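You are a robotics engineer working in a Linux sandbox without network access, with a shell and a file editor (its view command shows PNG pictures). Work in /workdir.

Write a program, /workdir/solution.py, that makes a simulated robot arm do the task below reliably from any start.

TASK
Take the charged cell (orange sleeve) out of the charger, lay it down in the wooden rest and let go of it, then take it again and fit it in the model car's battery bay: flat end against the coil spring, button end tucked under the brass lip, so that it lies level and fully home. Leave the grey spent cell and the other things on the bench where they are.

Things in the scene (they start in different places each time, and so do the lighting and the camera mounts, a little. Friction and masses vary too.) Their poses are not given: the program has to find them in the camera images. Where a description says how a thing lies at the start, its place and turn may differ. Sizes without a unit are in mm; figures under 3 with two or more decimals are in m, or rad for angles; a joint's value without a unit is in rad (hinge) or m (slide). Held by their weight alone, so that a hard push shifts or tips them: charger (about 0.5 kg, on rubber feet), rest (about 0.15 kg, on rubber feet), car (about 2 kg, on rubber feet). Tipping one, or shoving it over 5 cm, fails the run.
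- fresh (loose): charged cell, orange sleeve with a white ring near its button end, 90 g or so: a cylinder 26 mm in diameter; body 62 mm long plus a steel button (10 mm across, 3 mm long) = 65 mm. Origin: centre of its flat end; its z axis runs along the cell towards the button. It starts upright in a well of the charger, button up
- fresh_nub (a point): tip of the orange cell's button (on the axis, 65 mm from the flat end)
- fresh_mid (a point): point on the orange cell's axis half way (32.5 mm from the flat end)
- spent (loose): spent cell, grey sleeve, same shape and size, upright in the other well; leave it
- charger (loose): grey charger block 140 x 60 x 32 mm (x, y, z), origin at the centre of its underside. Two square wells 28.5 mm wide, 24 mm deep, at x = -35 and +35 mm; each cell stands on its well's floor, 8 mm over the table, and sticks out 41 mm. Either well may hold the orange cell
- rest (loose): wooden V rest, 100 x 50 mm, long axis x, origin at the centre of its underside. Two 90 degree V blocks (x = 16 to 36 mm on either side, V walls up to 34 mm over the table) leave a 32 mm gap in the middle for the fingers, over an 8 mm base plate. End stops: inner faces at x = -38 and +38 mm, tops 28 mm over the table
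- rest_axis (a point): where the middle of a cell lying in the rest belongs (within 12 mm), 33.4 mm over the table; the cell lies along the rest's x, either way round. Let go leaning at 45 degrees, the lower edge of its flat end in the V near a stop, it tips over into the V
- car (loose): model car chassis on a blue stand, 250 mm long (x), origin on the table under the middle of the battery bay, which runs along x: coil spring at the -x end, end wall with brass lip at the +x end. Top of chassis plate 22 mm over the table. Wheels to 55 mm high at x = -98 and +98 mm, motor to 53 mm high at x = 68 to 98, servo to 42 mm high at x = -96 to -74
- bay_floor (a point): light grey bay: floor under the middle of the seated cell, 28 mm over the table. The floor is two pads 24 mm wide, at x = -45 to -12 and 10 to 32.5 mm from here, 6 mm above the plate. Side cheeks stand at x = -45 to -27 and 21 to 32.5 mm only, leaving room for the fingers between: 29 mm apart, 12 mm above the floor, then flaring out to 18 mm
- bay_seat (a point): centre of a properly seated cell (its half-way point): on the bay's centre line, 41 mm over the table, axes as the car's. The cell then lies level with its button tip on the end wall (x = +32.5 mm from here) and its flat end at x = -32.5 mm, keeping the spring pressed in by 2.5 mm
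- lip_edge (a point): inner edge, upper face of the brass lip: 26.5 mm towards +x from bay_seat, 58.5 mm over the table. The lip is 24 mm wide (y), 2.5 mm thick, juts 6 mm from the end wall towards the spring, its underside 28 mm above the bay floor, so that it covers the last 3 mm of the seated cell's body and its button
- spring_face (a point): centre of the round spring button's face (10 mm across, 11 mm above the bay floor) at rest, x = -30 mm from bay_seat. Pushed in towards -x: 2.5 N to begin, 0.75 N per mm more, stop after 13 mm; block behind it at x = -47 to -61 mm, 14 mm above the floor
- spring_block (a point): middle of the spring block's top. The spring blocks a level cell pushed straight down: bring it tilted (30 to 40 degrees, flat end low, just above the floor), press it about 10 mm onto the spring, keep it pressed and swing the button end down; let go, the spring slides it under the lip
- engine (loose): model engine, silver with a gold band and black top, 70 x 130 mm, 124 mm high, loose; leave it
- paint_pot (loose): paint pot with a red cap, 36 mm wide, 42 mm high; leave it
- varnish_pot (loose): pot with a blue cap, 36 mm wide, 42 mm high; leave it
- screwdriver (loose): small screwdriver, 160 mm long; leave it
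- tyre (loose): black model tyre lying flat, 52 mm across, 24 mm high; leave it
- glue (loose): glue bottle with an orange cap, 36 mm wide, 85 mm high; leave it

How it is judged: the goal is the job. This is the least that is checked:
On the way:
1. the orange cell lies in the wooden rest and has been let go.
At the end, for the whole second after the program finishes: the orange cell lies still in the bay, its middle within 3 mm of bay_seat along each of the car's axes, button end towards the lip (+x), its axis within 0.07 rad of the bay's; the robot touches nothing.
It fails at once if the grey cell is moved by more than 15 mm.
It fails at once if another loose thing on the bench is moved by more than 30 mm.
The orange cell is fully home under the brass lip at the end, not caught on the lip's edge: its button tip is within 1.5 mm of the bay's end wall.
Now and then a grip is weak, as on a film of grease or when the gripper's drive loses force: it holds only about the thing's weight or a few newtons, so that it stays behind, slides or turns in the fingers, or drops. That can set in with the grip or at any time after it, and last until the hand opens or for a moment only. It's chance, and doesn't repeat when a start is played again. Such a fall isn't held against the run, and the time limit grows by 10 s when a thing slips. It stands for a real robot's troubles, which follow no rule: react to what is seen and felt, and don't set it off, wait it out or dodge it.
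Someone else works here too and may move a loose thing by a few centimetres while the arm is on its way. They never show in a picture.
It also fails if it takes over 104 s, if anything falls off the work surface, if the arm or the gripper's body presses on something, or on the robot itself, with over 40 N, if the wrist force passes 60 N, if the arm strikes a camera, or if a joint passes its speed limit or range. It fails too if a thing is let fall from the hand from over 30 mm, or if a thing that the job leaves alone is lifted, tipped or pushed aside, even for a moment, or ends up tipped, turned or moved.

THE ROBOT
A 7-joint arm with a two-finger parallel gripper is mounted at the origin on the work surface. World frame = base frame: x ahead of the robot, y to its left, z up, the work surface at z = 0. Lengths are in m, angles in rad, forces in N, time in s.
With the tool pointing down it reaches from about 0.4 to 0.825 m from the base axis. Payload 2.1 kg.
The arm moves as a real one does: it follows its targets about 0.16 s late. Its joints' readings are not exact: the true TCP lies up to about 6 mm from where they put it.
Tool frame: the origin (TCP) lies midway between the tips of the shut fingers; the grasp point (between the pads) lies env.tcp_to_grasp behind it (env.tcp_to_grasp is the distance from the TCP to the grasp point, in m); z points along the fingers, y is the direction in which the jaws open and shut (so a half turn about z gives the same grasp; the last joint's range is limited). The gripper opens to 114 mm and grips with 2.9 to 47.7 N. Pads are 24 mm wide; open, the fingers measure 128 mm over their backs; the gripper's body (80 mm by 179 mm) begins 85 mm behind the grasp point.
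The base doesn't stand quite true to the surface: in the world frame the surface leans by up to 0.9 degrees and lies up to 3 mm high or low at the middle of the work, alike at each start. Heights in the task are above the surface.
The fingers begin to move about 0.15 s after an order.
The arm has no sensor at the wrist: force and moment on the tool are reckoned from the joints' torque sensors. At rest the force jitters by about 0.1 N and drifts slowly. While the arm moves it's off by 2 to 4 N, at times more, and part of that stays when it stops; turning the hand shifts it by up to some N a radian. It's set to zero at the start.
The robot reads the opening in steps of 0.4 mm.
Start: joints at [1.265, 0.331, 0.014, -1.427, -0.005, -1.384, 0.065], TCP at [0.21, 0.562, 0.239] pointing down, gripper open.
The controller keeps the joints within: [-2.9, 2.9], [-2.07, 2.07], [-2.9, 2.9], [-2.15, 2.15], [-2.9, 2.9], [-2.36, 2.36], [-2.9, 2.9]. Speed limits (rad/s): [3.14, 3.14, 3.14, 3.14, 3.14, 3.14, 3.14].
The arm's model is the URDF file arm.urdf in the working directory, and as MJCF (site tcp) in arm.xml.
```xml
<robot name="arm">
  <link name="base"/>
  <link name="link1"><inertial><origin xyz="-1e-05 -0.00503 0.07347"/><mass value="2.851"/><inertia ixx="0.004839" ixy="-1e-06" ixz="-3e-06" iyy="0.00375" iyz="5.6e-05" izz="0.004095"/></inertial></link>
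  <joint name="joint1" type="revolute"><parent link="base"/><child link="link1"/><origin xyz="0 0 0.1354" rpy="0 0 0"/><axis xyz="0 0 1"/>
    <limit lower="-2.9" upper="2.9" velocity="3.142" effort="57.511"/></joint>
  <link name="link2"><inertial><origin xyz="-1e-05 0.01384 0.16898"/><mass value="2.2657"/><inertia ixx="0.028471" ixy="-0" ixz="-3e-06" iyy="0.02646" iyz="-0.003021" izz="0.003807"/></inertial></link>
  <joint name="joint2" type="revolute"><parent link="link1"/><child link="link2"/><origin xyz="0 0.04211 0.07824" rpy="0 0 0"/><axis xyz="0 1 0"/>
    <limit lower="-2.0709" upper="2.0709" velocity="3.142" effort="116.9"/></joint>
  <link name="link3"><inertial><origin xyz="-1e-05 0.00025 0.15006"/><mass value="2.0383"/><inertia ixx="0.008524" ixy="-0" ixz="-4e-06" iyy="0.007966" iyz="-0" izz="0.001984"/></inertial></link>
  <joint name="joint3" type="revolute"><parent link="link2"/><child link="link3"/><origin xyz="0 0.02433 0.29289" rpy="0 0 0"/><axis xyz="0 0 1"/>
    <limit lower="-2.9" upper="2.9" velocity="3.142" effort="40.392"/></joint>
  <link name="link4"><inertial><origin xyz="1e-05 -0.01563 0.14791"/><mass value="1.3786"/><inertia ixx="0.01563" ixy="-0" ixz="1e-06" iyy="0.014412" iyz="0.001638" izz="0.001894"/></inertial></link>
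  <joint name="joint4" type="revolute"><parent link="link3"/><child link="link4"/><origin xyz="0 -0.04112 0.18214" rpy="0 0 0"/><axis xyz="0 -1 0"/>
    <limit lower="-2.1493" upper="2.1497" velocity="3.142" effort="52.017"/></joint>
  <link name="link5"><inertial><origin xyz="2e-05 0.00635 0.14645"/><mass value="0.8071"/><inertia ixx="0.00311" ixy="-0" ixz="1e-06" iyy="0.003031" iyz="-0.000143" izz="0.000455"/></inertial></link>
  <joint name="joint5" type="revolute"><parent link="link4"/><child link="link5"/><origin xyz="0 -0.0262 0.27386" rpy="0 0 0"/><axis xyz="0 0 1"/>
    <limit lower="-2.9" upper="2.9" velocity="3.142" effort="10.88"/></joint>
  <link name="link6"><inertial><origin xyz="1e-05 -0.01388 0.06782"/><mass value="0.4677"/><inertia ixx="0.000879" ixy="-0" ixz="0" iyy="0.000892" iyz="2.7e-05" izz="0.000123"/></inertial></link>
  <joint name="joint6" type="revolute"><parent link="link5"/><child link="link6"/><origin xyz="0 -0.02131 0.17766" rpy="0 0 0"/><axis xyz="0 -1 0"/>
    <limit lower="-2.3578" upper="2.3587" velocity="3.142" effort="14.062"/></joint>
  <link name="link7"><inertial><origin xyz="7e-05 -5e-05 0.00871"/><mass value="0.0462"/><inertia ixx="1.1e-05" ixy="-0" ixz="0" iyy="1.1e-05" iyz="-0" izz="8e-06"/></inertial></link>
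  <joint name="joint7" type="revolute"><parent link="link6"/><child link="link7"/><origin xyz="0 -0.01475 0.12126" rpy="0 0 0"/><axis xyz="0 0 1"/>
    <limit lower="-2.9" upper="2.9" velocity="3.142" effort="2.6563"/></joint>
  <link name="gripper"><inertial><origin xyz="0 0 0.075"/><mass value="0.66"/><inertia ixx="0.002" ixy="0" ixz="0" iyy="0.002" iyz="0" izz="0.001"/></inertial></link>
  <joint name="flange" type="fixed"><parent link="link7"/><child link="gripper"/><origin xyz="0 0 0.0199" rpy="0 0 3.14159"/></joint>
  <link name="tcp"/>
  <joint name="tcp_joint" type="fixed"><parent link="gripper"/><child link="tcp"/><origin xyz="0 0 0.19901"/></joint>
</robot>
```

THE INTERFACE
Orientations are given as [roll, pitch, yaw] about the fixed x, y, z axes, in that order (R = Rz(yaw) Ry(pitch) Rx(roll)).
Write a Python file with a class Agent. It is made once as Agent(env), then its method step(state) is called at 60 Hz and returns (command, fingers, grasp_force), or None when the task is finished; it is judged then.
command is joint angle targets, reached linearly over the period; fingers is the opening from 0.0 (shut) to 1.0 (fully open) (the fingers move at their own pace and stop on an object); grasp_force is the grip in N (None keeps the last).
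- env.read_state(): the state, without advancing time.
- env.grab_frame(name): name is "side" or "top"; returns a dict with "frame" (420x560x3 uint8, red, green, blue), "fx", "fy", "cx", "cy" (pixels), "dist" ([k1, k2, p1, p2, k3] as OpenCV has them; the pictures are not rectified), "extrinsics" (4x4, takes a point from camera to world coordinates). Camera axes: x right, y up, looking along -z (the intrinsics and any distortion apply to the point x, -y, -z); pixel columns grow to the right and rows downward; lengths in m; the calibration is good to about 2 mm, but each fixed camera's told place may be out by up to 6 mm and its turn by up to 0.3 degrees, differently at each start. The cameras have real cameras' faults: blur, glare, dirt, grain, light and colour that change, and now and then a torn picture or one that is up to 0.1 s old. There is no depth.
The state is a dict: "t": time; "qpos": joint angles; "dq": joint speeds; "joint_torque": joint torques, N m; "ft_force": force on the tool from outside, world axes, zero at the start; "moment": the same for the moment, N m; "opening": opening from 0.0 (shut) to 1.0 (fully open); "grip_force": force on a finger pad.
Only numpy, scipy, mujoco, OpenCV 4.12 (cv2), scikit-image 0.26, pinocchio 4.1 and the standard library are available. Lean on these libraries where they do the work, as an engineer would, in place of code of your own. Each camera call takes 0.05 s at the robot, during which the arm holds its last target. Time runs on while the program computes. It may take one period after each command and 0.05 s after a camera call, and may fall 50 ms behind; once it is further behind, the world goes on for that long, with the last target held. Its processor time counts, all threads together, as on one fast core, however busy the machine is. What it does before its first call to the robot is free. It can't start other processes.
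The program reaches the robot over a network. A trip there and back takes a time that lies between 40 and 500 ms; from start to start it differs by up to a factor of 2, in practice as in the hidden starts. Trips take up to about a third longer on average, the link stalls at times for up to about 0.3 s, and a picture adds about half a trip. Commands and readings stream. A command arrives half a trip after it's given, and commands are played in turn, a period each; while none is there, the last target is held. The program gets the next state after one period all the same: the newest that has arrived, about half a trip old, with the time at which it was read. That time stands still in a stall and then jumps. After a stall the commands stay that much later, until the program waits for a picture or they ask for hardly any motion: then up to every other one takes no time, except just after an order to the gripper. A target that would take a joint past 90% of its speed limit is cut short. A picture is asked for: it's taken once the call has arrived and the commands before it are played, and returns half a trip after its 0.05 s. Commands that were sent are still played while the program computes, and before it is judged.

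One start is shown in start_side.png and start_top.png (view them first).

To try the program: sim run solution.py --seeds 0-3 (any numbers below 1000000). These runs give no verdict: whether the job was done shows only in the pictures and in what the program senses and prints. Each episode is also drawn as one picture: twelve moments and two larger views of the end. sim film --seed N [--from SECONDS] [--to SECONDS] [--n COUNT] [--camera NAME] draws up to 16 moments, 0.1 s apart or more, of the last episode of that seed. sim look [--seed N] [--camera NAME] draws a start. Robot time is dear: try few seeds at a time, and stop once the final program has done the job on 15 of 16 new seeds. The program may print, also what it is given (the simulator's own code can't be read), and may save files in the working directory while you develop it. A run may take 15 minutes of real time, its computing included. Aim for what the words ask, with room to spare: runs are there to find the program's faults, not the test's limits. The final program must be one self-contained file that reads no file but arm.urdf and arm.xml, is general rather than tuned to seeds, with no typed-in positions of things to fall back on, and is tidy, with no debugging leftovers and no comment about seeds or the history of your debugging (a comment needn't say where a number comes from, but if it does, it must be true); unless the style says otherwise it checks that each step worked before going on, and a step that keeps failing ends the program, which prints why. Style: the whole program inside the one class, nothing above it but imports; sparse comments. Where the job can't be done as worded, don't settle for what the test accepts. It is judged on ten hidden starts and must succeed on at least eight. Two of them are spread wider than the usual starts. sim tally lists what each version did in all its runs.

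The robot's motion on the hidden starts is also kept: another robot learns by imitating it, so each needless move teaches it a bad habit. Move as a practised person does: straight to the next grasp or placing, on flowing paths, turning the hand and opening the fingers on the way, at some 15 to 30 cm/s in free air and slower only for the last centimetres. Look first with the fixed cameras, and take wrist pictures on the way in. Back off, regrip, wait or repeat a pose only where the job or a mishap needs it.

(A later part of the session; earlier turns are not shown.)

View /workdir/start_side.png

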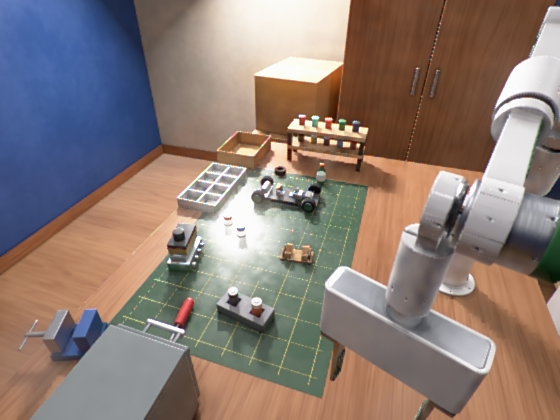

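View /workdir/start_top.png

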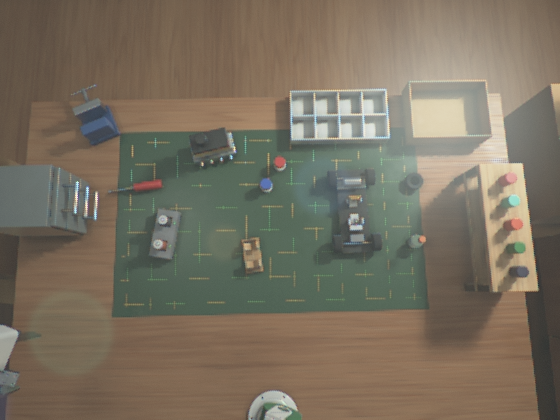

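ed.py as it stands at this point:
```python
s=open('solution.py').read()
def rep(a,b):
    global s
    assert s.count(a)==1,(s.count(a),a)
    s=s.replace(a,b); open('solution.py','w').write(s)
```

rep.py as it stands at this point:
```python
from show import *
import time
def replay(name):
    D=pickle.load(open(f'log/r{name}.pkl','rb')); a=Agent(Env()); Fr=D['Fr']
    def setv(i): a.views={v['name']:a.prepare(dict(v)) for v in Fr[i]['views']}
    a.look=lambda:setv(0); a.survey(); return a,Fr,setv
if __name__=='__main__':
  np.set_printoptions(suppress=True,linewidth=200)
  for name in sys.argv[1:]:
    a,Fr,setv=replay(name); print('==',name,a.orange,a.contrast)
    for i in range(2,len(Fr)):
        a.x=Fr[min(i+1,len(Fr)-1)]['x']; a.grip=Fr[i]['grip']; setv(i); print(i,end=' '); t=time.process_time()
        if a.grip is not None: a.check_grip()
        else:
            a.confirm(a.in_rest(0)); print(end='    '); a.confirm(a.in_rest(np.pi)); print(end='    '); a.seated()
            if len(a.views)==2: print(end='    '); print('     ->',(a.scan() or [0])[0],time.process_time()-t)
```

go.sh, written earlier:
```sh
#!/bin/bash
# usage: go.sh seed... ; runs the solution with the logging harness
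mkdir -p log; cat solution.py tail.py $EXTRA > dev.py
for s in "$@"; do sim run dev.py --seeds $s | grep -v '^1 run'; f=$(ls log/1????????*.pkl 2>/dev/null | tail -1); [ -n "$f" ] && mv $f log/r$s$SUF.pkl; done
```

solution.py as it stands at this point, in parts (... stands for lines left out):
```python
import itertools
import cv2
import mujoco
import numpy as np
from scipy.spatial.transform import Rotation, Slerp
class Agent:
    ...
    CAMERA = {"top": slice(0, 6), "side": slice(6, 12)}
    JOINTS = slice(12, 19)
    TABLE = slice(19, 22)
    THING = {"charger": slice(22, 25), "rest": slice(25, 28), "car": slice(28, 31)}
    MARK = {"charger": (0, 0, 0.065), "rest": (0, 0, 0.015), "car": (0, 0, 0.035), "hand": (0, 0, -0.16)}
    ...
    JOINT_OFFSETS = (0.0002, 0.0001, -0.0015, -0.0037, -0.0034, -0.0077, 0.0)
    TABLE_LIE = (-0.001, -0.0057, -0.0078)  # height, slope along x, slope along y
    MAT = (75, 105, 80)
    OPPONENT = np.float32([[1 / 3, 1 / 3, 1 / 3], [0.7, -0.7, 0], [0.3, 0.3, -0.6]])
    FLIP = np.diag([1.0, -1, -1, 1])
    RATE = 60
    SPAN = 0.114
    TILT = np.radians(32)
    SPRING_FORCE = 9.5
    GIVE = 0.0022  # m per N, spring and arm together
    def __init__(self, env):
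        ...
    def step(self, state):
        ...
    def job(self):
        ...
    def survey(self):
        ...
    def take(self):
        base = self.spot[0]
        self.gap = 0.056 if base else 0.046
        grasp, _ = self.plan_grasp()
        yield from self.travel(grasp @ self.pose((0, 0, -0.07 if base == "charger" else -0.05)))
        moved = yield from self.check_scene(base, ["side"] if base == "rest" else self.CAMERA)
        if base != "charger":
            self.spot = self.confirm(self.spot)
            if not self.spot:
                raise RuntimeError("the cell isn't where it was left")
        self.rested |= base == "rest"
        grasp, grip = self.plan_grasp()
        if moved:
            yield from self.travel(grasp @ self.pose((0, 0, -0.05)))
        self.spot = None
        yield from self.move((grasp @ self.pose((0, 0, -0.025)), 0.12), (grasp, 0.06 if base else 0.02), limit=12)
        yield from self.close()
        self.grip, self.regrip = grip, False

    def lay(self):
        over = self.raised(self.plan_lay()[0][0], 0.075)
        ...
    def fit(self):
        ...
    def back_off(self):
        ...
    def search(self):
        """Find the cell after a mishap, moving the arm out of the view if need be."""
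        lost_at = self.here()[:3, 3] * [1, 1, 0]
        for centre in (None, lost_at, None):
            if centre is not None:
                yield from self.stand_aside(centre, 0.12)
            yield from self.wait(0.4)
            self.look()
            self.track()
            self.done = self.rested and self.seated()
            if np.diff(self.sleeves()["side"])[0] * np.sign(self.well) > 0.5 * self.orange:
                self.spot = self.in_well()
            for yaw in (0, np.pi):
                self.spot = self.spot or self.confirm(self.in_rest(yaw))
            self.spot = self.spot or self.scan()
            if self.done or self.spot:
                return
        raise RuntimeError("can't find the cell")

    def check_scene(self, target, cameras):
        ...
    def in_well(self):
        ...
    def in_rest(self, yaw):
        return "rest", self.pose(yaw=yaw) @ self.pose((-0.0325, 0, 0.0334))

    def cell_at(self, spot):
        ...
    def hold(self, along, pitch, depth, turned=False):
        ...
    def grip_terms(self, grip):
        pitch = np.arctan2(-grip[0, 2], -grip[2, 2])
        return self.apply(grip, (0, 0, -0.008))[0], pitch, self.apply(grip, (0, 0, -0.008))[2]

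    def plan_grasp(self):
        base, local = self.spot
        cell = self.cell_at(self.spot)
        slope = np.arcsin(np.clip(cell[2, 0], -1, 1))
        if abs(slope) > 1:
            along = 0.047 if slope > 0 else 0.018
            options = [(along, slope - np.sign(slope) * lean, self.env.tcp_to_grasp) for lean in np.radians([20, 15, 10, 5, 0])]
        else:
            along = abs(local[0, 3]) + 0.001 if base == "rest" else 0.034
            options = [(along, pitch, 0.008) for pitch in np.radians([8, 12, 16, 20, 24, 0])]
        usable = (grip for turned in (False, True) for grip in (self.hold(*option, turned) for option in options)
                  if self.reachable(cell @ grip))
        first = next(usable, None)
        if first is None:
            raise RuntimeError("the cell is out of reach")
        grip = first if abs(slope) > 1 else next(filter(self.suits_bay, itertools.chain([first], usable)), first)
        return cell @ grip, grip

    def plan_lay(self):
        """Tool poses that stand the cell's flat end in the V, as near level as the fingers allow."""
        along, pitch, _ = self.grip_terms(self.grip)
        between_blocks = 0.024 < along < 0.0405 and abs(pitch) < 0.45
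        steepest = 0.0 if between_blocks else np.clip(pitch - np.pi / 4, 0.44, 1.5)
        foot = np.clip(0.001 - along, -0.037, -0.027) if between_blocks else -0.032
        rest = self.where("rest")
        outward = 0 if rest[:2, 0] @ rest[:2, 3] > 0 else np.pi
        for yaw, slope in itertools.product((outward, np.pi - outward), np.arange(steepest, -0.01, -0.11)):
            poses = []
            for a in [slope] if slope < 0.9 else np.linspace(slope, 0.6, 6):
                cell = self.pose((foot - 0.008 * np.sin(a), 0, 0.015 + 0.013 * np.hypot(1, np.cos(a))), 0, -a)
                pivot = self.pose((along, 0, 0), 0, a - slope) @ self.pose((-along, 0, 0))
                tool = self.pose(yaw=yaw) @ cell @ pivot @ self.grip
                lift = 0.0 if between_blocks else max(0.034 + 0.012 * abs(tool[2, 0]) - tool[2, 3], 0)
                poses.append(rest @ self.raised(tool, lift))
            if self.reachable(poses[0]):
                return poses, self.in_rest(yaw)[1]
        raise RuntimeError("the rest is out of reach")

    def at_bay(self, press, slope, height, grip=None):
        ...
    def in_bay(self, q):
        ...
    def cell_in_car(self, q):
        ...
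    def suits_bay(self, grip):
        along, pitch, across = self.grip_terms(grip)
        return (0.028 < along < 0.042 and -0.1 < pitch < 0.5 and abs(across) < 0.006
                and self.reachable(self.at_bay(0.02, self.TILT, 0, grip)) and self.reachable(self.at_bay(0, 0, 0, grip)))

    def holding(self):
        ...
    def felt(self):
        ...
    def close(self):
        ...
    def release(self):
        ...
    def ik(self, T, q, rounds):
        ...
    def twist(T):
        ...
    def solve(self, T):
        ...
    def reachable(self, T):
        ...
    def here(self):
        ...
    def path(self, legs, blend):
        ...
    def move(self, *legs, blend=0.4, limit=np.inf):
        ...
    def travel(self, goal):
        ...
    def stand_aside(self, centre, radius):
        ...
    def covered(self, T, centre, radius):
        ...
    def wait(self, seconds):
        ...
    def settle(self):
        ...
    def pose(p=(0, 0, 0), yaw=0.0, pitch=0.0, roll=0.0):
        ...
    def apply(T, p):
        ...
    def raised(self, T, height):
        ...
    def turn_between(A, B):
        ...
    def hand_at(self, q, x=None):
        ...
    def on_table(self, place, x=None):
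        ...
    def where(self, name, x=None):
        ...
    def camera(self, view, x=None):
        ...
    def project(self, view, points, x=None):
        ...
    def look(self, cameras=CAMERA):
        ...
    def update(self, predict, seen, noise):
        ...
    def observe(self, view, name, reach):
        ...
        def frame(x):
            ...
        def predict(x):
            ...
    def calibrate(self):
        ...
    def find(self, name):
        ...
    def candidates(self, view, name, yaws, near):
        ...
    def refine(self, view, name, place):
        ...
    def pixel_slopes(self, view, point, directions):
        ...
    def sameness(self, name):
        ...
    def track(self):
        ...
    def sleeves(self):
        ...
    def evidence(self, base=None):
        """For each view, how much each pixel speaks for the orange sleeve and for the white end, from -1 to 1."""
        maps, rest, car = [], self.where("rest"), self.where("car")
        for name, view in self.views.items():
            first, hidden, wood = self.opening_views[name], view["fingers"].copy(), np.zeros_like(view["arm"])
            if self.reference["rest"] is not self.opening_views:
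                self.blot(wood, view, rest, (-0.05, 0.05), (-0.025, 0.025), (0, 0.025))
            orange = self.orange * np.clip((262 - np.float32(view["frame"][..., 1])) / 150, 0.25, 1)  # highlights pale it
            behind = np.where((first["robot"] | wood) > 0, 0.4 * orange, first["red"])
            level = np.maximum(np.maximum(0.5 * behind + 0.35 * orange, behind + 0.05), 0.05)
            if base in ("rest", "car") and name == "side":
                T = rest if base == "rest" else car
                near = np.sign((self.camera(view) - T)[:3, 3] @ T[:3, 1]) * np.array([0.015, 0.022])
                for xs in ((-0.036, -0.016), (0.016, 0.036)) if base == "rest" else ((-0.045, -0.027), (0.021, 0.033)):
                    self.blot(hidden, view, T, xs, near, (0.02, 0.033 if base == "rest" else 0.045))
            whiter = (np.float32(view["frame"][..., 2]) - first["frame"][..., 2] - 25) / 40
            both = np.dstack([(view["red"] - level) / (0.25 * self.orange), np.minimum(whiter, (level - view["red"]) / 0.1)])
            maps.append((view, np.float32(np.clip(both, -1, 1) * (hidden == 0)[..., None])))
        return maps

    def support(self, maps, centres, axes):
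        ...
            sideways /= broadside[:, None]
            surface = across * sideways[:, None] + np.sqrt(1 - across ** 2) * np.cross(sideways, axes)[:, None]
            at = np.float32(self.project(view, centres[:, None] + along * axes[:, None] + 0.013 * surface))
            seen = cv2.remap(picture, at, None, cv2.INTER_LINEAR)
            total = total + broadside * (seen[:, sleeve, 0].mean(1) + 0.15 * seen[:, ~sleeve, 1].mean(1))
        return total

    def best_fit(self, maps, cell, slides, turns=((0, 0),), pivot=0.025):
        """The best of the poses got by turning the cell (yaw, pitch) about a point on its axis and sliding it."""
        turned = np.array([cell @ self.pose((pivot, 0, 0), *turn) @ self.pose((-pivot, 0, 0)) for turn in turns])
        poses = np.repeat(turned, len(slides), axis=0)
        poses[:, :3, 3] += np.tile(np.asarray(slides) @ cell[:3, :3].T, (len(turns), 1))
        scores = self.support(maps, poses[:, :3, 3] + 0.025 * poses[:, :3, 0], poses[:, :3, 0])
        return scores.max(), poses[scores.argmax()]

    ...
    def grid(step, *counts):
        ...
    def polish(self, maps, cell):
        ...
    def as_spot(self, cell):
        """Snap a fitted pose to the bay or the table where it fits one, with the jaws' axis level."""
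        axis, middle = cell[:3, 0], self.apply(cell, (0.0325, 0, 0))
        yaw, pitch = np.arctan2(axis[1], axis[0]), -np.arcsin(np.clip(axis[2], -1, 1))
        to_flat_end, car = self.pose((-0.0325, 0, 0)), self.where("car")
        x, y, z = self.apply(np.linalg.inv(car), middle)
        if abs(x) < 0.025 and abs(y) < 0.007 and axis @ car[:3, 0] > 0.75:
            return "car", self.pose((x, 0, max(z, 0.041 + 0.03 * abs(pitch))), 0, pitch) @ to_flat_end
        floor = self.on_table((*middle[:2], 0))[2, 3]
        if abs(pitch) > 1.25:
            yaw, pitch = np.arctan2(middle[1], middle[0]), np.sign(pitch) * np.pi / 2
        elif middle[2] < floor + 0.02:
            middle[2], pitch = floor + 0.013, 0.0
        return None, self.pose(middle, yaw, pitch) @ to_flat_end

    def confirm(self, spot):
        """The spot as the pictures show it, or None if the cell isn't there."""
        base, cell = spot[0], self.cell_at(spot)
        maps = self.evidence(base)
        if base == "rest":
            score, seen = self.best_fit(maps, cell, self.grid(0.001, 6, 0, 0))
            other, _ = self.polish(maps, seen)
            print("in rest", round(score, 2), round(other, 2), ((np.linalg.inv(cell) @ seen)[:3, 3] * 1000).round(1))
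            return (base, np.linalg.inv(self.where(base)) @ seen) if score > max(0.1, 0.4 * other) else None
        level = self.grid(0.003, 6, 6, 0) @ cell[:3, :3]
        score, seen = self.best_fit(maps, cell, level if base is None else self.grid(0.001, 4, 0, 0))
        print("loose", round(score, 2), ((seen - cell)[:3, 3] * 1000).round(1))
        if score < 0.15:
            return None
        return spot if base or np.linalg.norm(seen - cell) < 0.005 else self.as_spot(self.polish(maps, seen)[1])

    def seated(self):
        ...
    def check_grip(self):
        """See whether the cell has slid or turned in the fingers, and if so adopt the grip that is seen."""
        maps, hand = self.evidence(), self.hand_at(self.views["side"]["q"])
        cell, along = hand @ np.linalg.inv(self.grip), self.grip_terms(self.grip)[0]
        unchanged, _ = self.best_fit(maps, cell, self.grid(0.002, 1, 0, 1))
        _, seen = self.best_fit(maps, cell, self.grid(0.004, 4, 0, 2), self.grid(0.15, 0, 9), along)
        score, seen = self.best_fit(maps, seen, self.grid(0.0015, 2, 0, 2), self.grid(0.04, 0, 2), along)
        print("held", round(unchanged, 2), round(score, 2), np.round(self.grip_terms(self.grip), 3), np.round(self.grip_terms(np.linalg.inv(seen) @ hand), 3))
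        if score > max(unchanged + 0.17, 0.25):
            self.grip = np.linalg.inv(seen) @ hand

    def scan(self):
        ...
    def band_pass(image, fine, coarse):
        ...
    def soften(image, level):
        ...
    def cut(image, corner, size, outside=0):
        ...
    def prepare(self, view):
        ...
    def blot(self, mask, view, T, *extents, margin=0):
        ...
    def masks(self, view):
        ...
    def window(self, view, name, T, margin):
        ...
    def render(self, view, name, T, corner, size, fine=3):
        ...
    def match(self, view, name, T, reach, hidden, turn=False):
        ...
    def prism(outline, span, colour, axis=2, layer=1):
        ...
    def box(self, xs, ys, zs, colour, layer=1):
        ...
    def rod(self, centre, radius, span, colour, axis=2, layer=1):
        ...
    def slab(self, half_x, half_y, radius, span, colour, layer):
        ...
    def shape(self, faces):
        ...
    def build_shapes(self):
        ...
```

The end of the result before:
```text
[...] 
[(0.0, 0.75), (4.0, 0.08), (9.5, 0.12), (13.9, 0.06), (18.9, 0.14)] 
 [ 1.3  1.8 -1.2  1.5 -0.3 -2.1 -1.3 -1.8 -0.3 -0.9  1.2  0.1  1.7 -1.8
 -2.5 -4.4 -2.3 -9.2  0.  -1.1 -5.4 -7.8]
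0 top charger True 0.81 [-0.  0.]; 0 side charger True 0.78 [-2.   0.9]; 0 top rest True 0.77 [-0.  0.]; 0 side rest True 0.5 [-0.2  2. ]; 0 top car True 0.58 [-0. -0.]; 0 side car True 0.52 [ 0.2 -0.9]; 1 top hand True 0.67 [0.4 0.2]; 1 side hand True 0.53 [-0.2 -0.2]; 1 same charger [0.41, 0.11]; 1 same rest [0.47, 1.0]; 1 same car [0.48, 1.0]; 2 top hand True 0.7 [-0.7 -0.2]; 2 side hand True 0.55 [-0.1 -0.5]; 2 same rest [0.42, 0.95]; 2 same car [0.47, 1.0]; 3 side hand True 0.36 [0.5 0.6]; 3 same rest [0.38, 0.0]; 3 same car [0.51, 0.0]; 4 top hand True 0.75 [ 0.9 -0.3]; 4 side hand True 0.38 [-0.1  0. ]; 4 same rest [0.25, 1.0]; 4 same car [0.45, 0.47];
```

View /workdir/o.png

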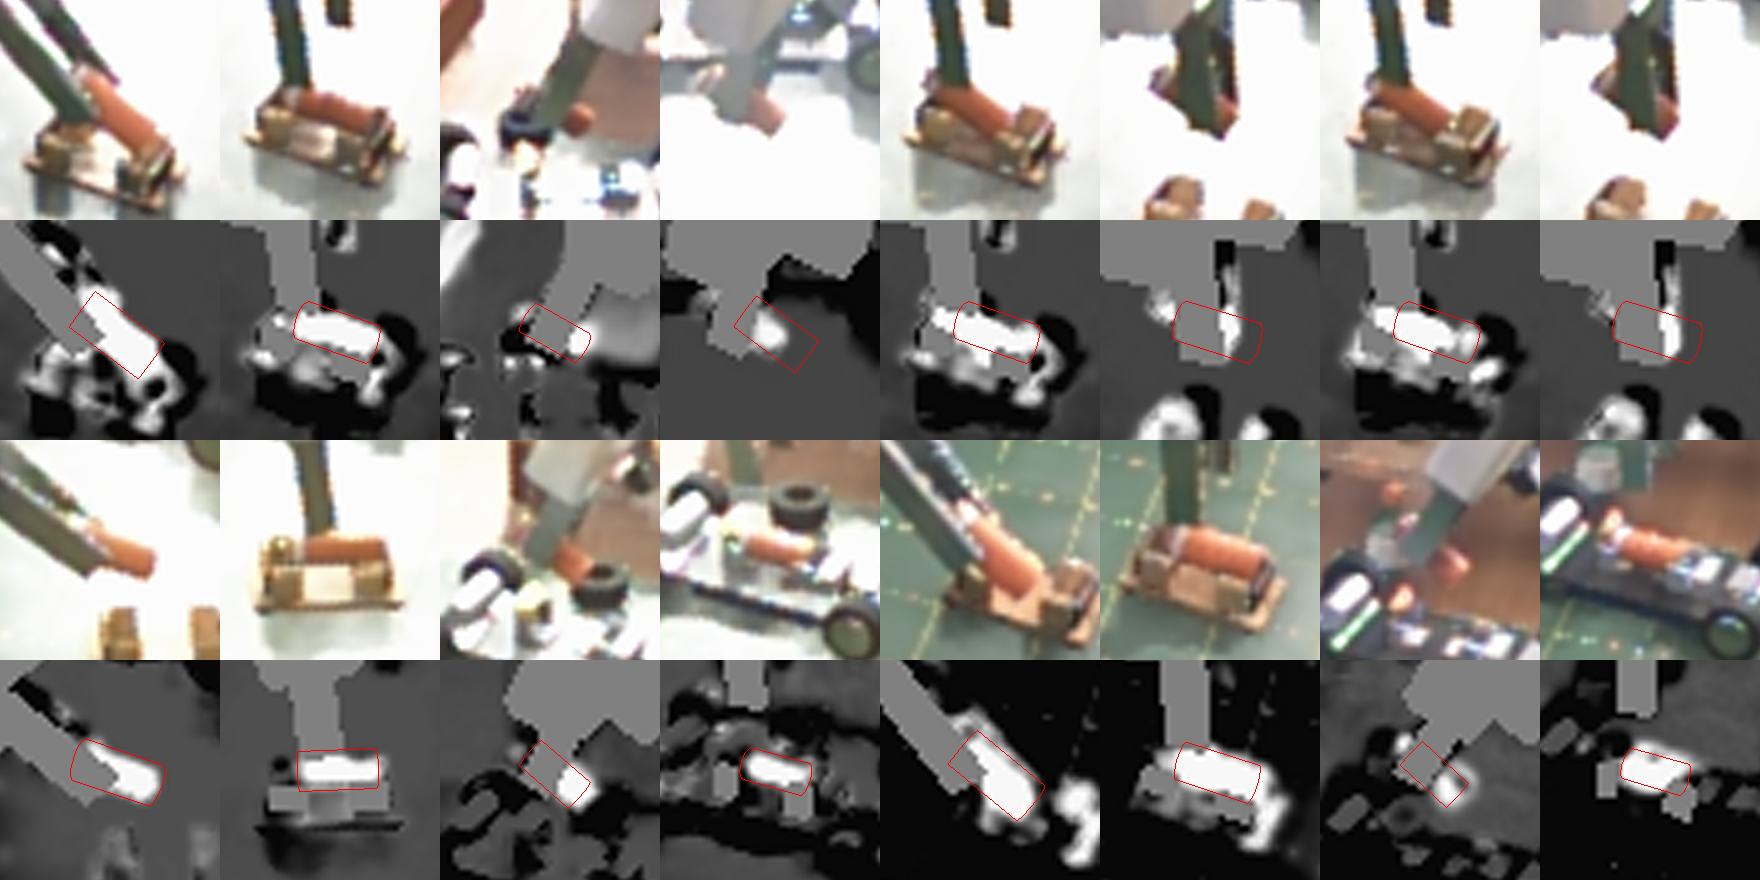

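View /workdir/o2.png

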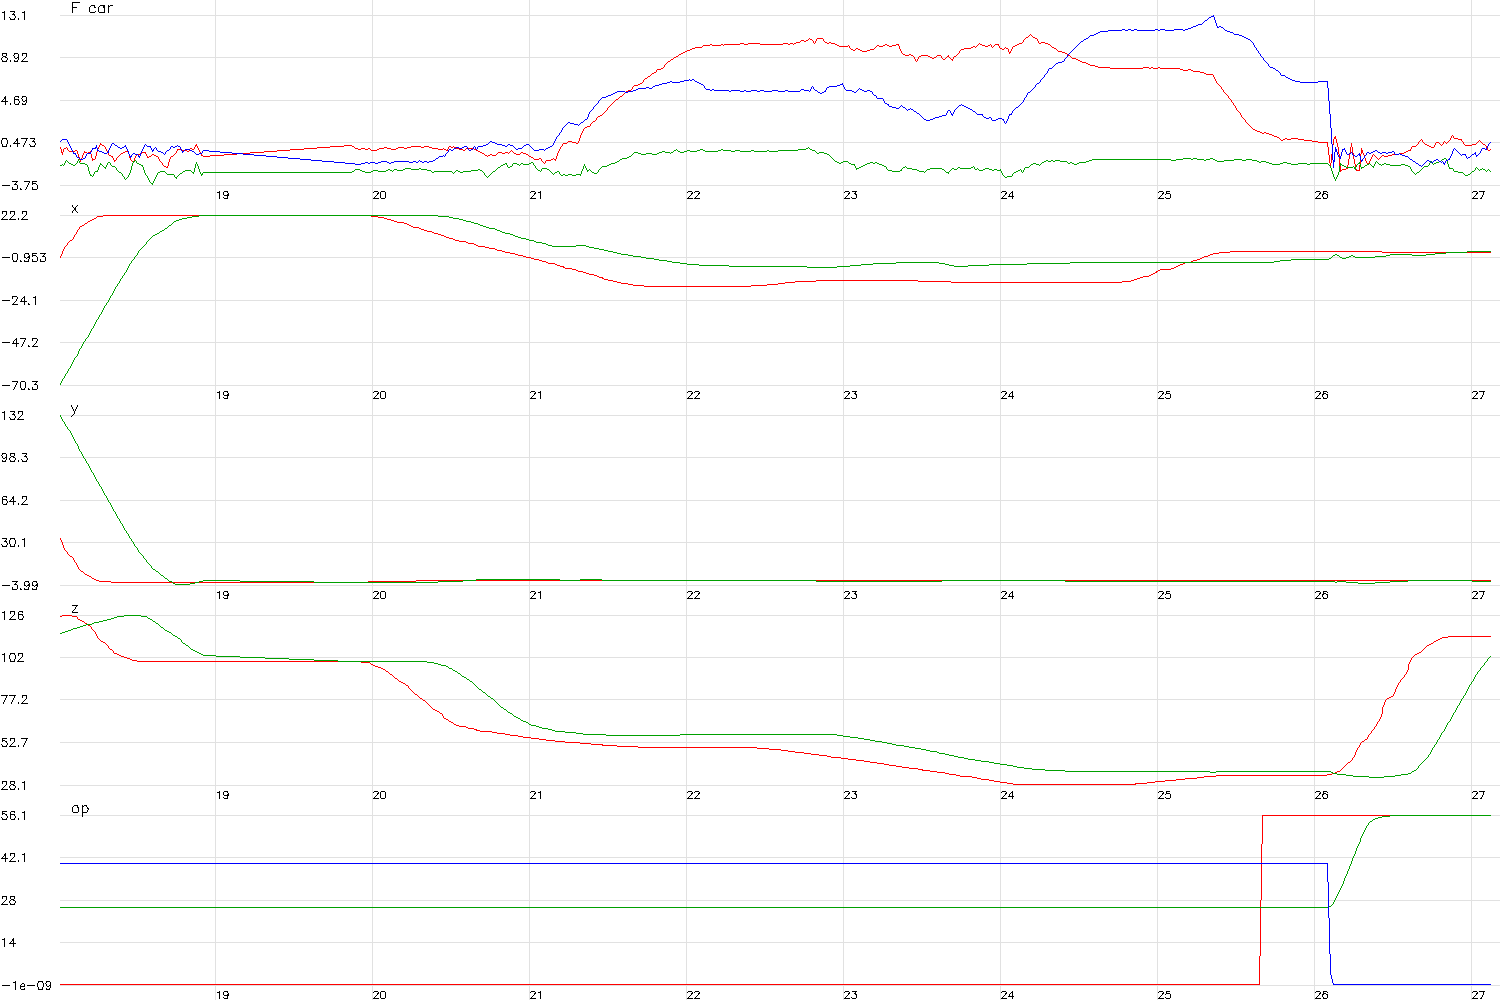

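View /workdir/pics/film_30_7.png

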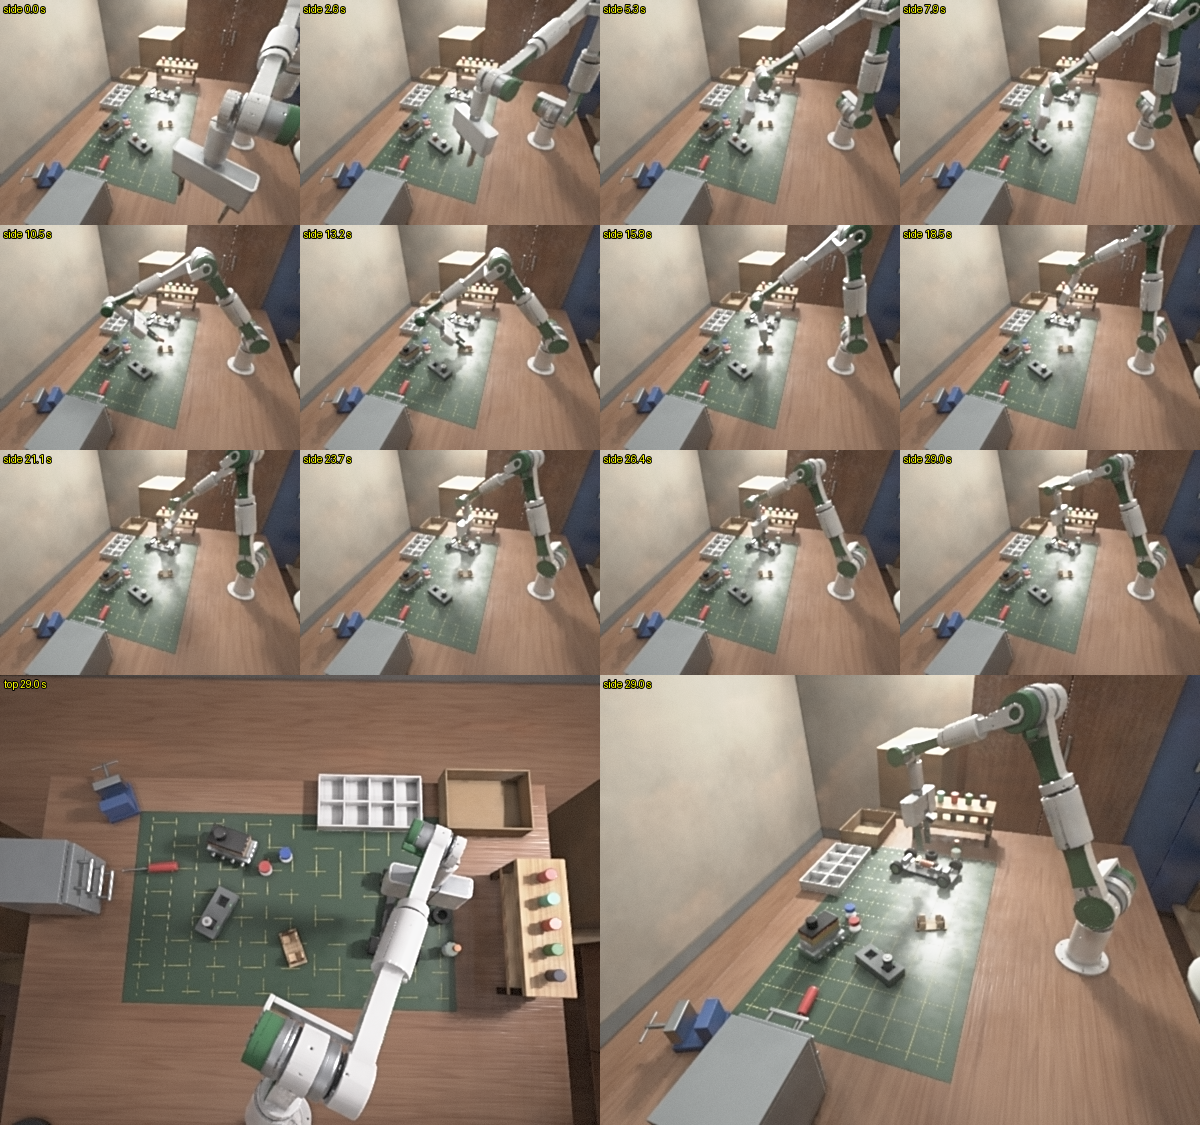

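```bash
cd /workdir; export OMP_NUM_THREADS=1 OPENBLAS_NUM_THREADS=1; python - <<'E'
from ed import *
rep('''turns=((0, 0),), pivot=0.025):
        """The best of the poses got by turning the cell (yaw, pitch) about a point on its axis and sliding it."""
''','''turns=((0, 0),), pivot=0.025, doubt=0.0):
        """The best pose got by turning the cell (yaw, pitch) about a point on its axis and sliding it.

        `doubt` is the evidence asked for each centimetre, or each 0.6 rad, of change."""
''')
rep('''        return scores.max(), poses''','''        scores -= doubt * np.add.outer(np.linalg.norm(turns, axis=1) / 0.6, np.linalg.norm(slides, axis=1) / 0.01).ravel()
        return scores.max(), poses''')
rep('''            maps.append((view, np.float32(np.clip(both, -1, 1) * (hidden == 0)[..., None])))
''','''            weight = (hidden == 0) * np.clip(2.2 - 2.5 * behind / orange, 0.3, 1)  # a reddish background says little
            maps.append((view, np.float32(np.clip(both, -1, 1) * weight[..., None])))
''')
rep('''        _, seen = self.best_fit(maps, cell, self.grid(0.004, 4, 0, 2), self.grid(0.15, 0, 9), along)
        score, seen = self.best_fit(maps, seen, self.grid(0.0015, 2, 0, 2), self.grid(0.04, 0, 2), along)
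''','''        score, seen = self.best_fit(maps, cell, self.grid(0.004, 5, 0, 2), self.grid(0.15, 0, 9), along, 0.05)
        _, seen = self.best_fit(maps, seen, self.grid(0.0015, 2, 0, 2), self.grid(0.04, 0, 2), along, 0.05)
''')
rep("max(unchanged + 0.17, 0.25)","max(unchanged + 0.15, 0.2)")
rep("self.best_fit(maps, cell, self.grid(0.001, 6, 0, 0))","self.best_fit(maps, cell, self.grid(0.001, 7, 0, 0) + (0.004, 0, 0), doubt=0.08)")
rep("max(0.1, 0.4 * other)","max(0.1, 0.7 * other)")
rep("self.pose(yaw=yaw) @ self.pose((-0.0325, 0, 0.0334))","self.pose(yaw=yaw) @ self.pose((-0.0355, 0, 0.0334))")
rep('''            along = abs(local[0, 3]) + 0.001 if base == "rest" else 0.034
            options = [(along, pitch, 0.008)''','''            along = np.clip(0.001 - local[0, 3] / local[0, 0], 0.014, 0.055) if base == "rest" else 0.034
            options = [(along, pitch, 0.009)''')
rep("return self.apply(grip, (0, 0, -0.008))[0], pitch, self.apply(grip, (0, 0, -0.008))[2]","along, _, across = self.apply(grip, (0, 0, -0.009))\n        return along, pitch, across")
rep("0.028 < along < 0.042","0.026 < along < 0.042")
rep("np.clip(0.001 - along, -0.037, -0.027)","np.clip(-0.001 - along, -0.037, -0.027)")
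rep('self.rested |= base == "rest"','self.rested |= base == "rest" and abs(self.spot[1][2, 0]) < 0.1')
rep('''        self.grip, self.regrip = grip, False
''','''        self.grip, self.regrip = grip, False
        if base == "rest" and not (self.rested and self.suits_bay(grip)):
            raise RuntimeError("the cell lay badly in the rest")
''')
rep('''        floor = self.on_table((*middle[:2], 0))[2, 3]
''','''        rest = self.where("rest")
        (x, y, z), aligned = self.apply(np.linalg.inv(rest), middle), axis @ rest[:3, 0]
        if abs(x) < 0.03 and abs(y) < 0.008 and abs(aligned) > 0.75:
            return "rest", self.pose((x, 0, max(z, 0.033)), np.pi * (aligned < 0), pitch) @ to_flat_end
        floor = self.on_table((*middle[:2], 0))[2, 3]
''')
rep("Snap a fitted pose to the bay or the table","Snap a fitted pose to the bay, the rest or the table")
rep('''            for yaw in (0, np.pi):
                self.spot = self.spot or self.confirm(self.in_rest(yaw))
''','''            maps = self.evidence("rest")
            lying = max(map(self.in_rest, (0, np.pi)), key=lambda s: self.best_fit(maps, self.cell_at(s), [(0, 0, 0)])[0])
            self.spot = self.spot or self.confirm(lying)
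''')
E
python rep.py 2 3 5 7 8 9 11 | grep -v "^    \|->" | cut -c1-90 | awk '/==/{n=0} {n++; if(n<9) print}'
cat > fin.py <<'E'

class Agent(Agent):
    def job(s):
        yield from super().job()
        print('finished at',round(s.state['t'],1))
        if s.done:
            T=s.pose((.42,.1,.17),.2)@s.FLIP
            yield from s.travel(T); yield from s.wait(.3); s.look(); s.look(); s.look(['top'])
E
cat > finv.py <<'E'
from rep import *
ims=[]
for name in sys.argv[1:]:
    a,Fr,setv=replay(name); a.x=Fr[-1]['x']; V=[v for F in Fr[-3:] for v in F['views']]
    a.views={}
    for n in('top','side'):
        W=[v for v in V if v['name']==n]; a.views[n]=a.prepare(dict(W[0],frame=np.mean([w['frame'] for w in W],0).astype(np.uint8)))
    old=a.x[28:].copy(); a.find('car'); print(name,'car moved',((a.x[28:]-old)*1000).round(1)); C=a.where('car'); col=[]
    u,w=np.meshgrid(np.arange(-.07,.06,.0004),np.arange(.03,-.03,-.0004))
    for n,P in(('top',np.dstack([u,w,u*0+.05])),('side',np.dstack([u,u*0,w+.041]))):
        im=cv2.remap(a.views[n]['frame'],np.float32(a.project(a.views[n],a.apply(C,P))),None,cv2.INTER_CUBIC)[...,::-1].copy()
        for x in(-.0325,.0175): k=int((x+.07)/.0004); im[:25,k]=im[-25:,k]=(255,255,0)
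        col.append(im)
    cv2.putText(col[0],name,(2,14),0,.5,(0,255,255)); ims.append(np.vstack(col))
while len(ims)%4: ims.append(ims[0]*0)
cv2.imwrite('o.png',np.vstack([np.hstack(ims[i:i+4]) for i in range(0,len(ims),4)]))
E
```

```text
== 2 0.61125124 1.1171488
2 held 1.49 1.49 [ 0.045  1.212 -0.001] [ 0.045  1.252 -0.002]
3 held 0.39 0.36 [ 0.045  1.212 -0.001] [ 0.046  1.252 -0.004]
4 in rest 0.73 0.75 [-0. -0. -0.]
5 held 0.37 0.36 [0.038 0.14  0.001] [0.038 0.14  0.001]
6 in rest -0.28 -0.07 [ 0. -0.  0.]
== 3 0.6867714 0.9613355
2 held 0.59 0.65 [ 0.045  1.302 -0.001] [0.046 1.412 0.003]
3 in rest 0.57 0.6 [ 0.  0. -0.]
4 in rest 1.15 1.33 [-3.  0.  0.]
5 held 0.43 0.45 [0.04  0.209 0.001] [0.04  0.059 0.001]
6 in rest -0.44 -0.26 [-0.  0.  0.]
== 5 0.6088594 -0.8996119
2 held 0.44 0.43 [ 0.045  1.215 -0.001] [ 0.046  1.365 -0.001]
3 in rest 0.56 0.63 [-0.  0.  0.]
4 held 0.1 0.09 [0.039 0.349 0.001] [ 0.038  0.649 -0.003]
5 in rest -0.43 -0.25 [ 0. -0.  0.]
== 7 0.4947906 0.7752658
2 held 1.29 1.25 [ 0.045  1.212 -0.001] [0.044 1.062 0.003]
3 in rest 0.4 0.46 [1. 0. 0.]
4 held 0.28 0.36 [0.033 0.14  0.001] [ 0.039  0.33  -0.008]
5 in rest -0.41 -0.27 [0. 0. 0.]
== 8 0.4 -0.7591141
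2 held 0.7 0.66 [ 0.045  1.212 -0.001] [ 0.049  1.292 -0.001]
3 in rest 0.58 0.64 [0. 0. 0.]
4 held 0.11 0.19 [0.034 0.14  0.001] [ 0.039 -0.2    0.002]
5 held 0.05 0.07 [ 0.05   0.22  -0.011] [ 0.025  0.56  -0.012]
6 in rest 0.53 0.66 [ 0.  0. -0.]
7 held 0.01 0.06 [0.028 0.14  0.001] [ 0.015  0.33  -0.008]
8 in rest 0.51 0.63 [0. 0. 0.]
== 9 0.49889702 -0.7714884
2 in rest -0.29 -0.23 [0. 0. 0.]
3 in rest -0.36 -0.3 [0. 0. 0.]
4 held 0.64 0.64 [ 0.045  1.299 -0.001] [ 0.045  1.339 -0.001]
5 in rest 0.75 0.79 [-0.  0.  0.]
6 held 0.09 0.11 [0.039 0.14  0.001] [0.047 0.14  0.001]
7 in rest -0.18 -0.02 [ 0. -0. -0.]
== 11 0.47001186 -0.66642797
2 held 0.12 0.1 [ 0.045  1.3   -0.001] [ 0.045  1.41  -0.001]
3 in rest 0.69 0.78 [-0.  0.  0.]
4 held 0.43 0.4 [0.037 0.14  0.001] [0.04  0.06  0.005]
5 in rest -0.56 -0.35 [0. 0. 0.]
```

```bash
cd /workdir; export OMP_NUM_THREADS=1 OPENBLAS_NUM_THREADS=1; python - <<'E'
from ed import *
rep('''            other, _ = self.polish(maps, seen)
''','''            other, _ = self.best_fit(maps, seen, self.grid(0.004, 3, 0, 1), [(0, -0.45), (0, 0.45)])
''')
rep("max(0.1, 0.7 * other)","max(0.1, other)")
E
python rep.py 2 3 5 7 8 9 11 | grep  "^[0-9]* in rest 0\|^[0-9]* in rest 1\|==" | cut -c1-30 | tr '\n' ' '; echo;  EXTRA=fin.py ./go.sh 8 20 21 22 23 24 | grep -v "drawn\|printed"; python finv.py 8 20 21 22 23 24
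```

View /workdir/o.png

```text
== 2 0.61125124 1.1171488 4 in rest 0.73 0.69 [-0. -0. - == 3 0.6867714 0.9613355 3 in rest 0.57 0.57 [ 0.  0. - 4 in rest 1.15 1.14 [-3.  0.   == 5 0.6088594 -0.8996119 3 in rest 0.56 0.63 [-0.  0.   == 7 0.4947906 0.7752658 3 in rest 0.4 0.42 [1. 0. 0.] == 8 0.4 -0.7591141 3 in rest 0.58 0.61 [0. 0. 0.] 6 in rest 0.53 0.62 [ 0.  0. - 8 in rest 0.51 0.61 [0. 0. 0.] 10 in rest 0.55 0.67 [ 0. -0.  12 in rest 0.55 0.66 [0. 0. 0. 14 in rest 0.55 0.66 [0. 0. 0. 17 in rest 0.54 0.66 [0. 0. 0. 19 in rest 0.53 0.66 [0. 0. 0. 20 in rest 0.35 0.45 [ 6.  0.  21 in rest 0.56 0.66 [ 0. -0.  23 in rest 0.55 0.66 [0. 0. 0. 24 in rest 0.36 0.45 [ 6. -0.  25 in rest 0.55 0.66 [0. 0. 0. == 9 0.49889702 -0.7714884 5 in rest 0.75 0.7 [-0.  0.  0 == 11 0.47001186 -0.66642797 3 in rest 0.69 0.75 [-0.  0.   
seed 8: ran (44.94 s, 1.48 s of it while the program computed)
  peaks (forces smoothed over 0.04 s; joint_speed as a share of its limit): {'wrist_N': 26.52, 'joint_speed': 0.35}; upsets: ['rest was moved 16 mm at 8.4 s']
    held 0.65 0.64 [ 4.500e-02  1.212e+00 -1.000e-03] [ 4.900e-02  1.212e+00 -1.000e-03]
    in rest 0.55 0.6 [ 0. -0.  0.]
    13.7 s: the cell isn't where it was left
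    in rest 0.56 0.58 [ 0. -0.  0.]
    scan [0.77 0.   0.  ] [-0.11  0.85] [0.47  0.012 0.019] [ 0.92 -0.37  0.08]
    loose 0.63 [-3. -3.  0.]
    19.7 s: something is in the way
    in rest 0.25 0.26 [-1.  0. -0.]
    scan [0.47 0.   0.  ] [-0.12  0.85] [0.47  0.01  0.019] [ 0.87 -0.48  0.04]
    in rest 1.49 1.43 [ 0. -0.  0.]
    in rest 0.57 0.59 [-0. -0.  0.]
    27.5 s: the cell isn't where it was left
    in rest 0.59 0.59 [-0.  0.  0.]
    in rest 0.57 0.59 [0. 0. 0.]
    31.5 s: the cell isn't where it was left
    in rest 0.59 0.59 [0. 0. 0.]
    in rest 0.58 0.59 [0. 0. 0.]
    35.5 s: the cell isn't where it was left
    in rest 0.6 0.59 [0. 0. 0.]
    in rest 0.58 0.59 [0. 0. 0.]
    39.5 s: the cell isn't where it was left
    in rest 0.61 0.6 [0. 0. 0.]
    in rest 0.58 0.59 [ 0.  0. -0.]
    43.5 s: the cell isn't where it was left
    Giving up: too many steps have failed.
    finished at 43.5
seed 20: ran (32.36 s, 0.73 s of it while the program computed)
  peaks (forces smoothed over 0.04 s; joint_speed as a share of its limit): {'wrist_N': 10.95, 'joint_speed': 0.36}; upsets: ['rest was moved 26 mm at 3.3 s']
    held 1.1 1.07 [ 0.045  1.561 -0.   ] [ 0.043  1.561 -0.   ]
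    in rest 0.53 0.51 [0. 0. 0.]
    held 0.2 0.2 [0.036 0.14  0.   ] [ 0.037  0.14  -0.004]
    press [8.7 0.7 3. ] [9.2 6. ]
    down [11.1 -0.4  4.2] [10.7 -2.9 -0. ]
    seated 0.8 0.66 [ 2. -0.  2.]
    The cell is home in the bay.
    finished at 26.6
seed 21: ran (32.0 s, 0.51 s of it while the program computed)
  peaks (forces smoothed over 0.04 s; joint_speed as a share of its limit): {'wrist_N': 10.45, 'joint_speed': 0.36}
    held 0.72 0.72 [ 4.500e-02  1.212e+00 -1.000e-03] [ 4.500e-02  1.212e+00 -1.000e-03]
    in rest 0.64 0.64 [-1.  0.  0.]
    held 0.26 0.25 [0.037 0.14  0.   ] [0.034 0.18  0.   ]
    press [8.7 1.4 3.4] [10.1  5.2]
    down [7.6 1.7 6. ] [11.1 -4.6 -0.2]
    seated 0.77 0.62 [2. 0. 2.]
    The cell is home in the bay.
    finished at 26.2
seed 22: ran (38.23 s, 0.57 s of it while the program computed)
  peaks (forces smoothed over 0.04 s; joint_speed as a share of its limit): {'wrist_N': 16.54, 'joint_speed': 0.4}
    held 0.7 0.69 [ 4.500e-02  1.212e+00 -1.000e-03] [ 4.300e-02  1.252e+00 -1.000e-03]
    in rest 0.63 0.64 [1. 0. 0.]
    14.5 s: the cell isn't where it was left
    in rest 1.38 1.3 [3. 0. 0.]
    in rest 0.65 0.64 [0. 0. 0.]
    held 0.14 0.14 [0.033 0.14  0.   ] [ 0.029  0.29  -0.005]
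    press [ 8.  -0.   4.3] [10.7  5.5]
    down [ 8.9 -0.2  8.2] [12.9 -5.   0.3]
    seated 0.79 0.6 [0. 0. 2.]
    The cell is home in the bay.
    finished at 32.3
seed 23: ran (43.32 s, 0.88 s of it while the program computed)
  peaks (forces smoothed over 0.04 s; joint_speed as a share of its limit): {'wrist_N': 4.65, 'joint_speed': 0.35}; upsets: ['rest was moved 27 mm at 8.9 s']
    held 0.71 0.7 [ 4.500e-02  1.212e+00 -1.000e-03] [ 4.300e-02  1.102e+00 -1.000e-03]
    in rest 0.33 0.36 [ 0. -0.  0.]
    14.7 s: the cell isn't where it was left
    in rest 0.35 0.34 [ 0. -0.  0.]
    in rest 0.34 0.39 [-0. -0.  0.]
    19.2 s: the cell isn't where it was left
    in rest 0.34 0.32 [-0. -0.  0.]
    in rest 0.35 0.39 [0. 0. 0.]
    23.7 s: the cell isn't where it was left
    in rest 0.32 0.31 [0. 0. 0.]
    in rest 0.36 0.39 [ 0.  0. -0.]
    28.1 s: the cell isn't where it was left
    in rest 0.35 0.34 [ 0.  0. -0.]
    in rest 0.36 0.4 [ 0. -0.  0.]
    32.7 s: the cell isn't where it was left
    in rest 0.34 0.32 [0. 0. 0.]
    in rest 0.36 0.38 [ 0. -0.  0.]
    37.1 s: the cell isn't where it was left
    in rest 0.34 0.32 [ 0. -0.  0.]
    in rest 0.35 0.39 [-0. -0.  0.]
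    41.8 s: the cell isn't where it was left
    Giving up: too many steps have failed.
    finished at 41.8
seed 24: ran (37.08 s, 0.84 s of it while the program computed)
  peaks (forces smoothed over 0.04 s; joint_speed as a share of its limit): {'wrist_N': 10.71, 'joint_speed': 0.34}; upsets: ['rest was moved 35 mm at 7.9 s']
    held 0.64 0.63 [ 4.500e-02  1.299e+00 -1.000e-03] [ 4.500e-02  1.259e+00 -1.000e-03]
    in rest 0.68 0.68 [-1.  0.  0.]
    held 0.2 0.35 [0.038 0.14  0.   ] [ 0.058 -0.76   0.012]
    press [ 9.9 -0.8  5.2] [8.4 5.4]
    down [ 8.  -0.5  8.9] [ 7.8 -5.2 -0.5]
    seated 0.88 0.77 [0. 0. 2.]
    The cell is home in the bay.
    finished at 30.9
8 car moved [ 0.2 -0.   1.4]
20 car moved [-0.2 -0.3  0.5]
21 car moved [ 0.2  0.2 -1.6]
22 car moved [-0.3  0.  -4. ]
23 car moved [-0.   0.   0.2]
24 car moved [ 0.  -0.2 -0.3]
```

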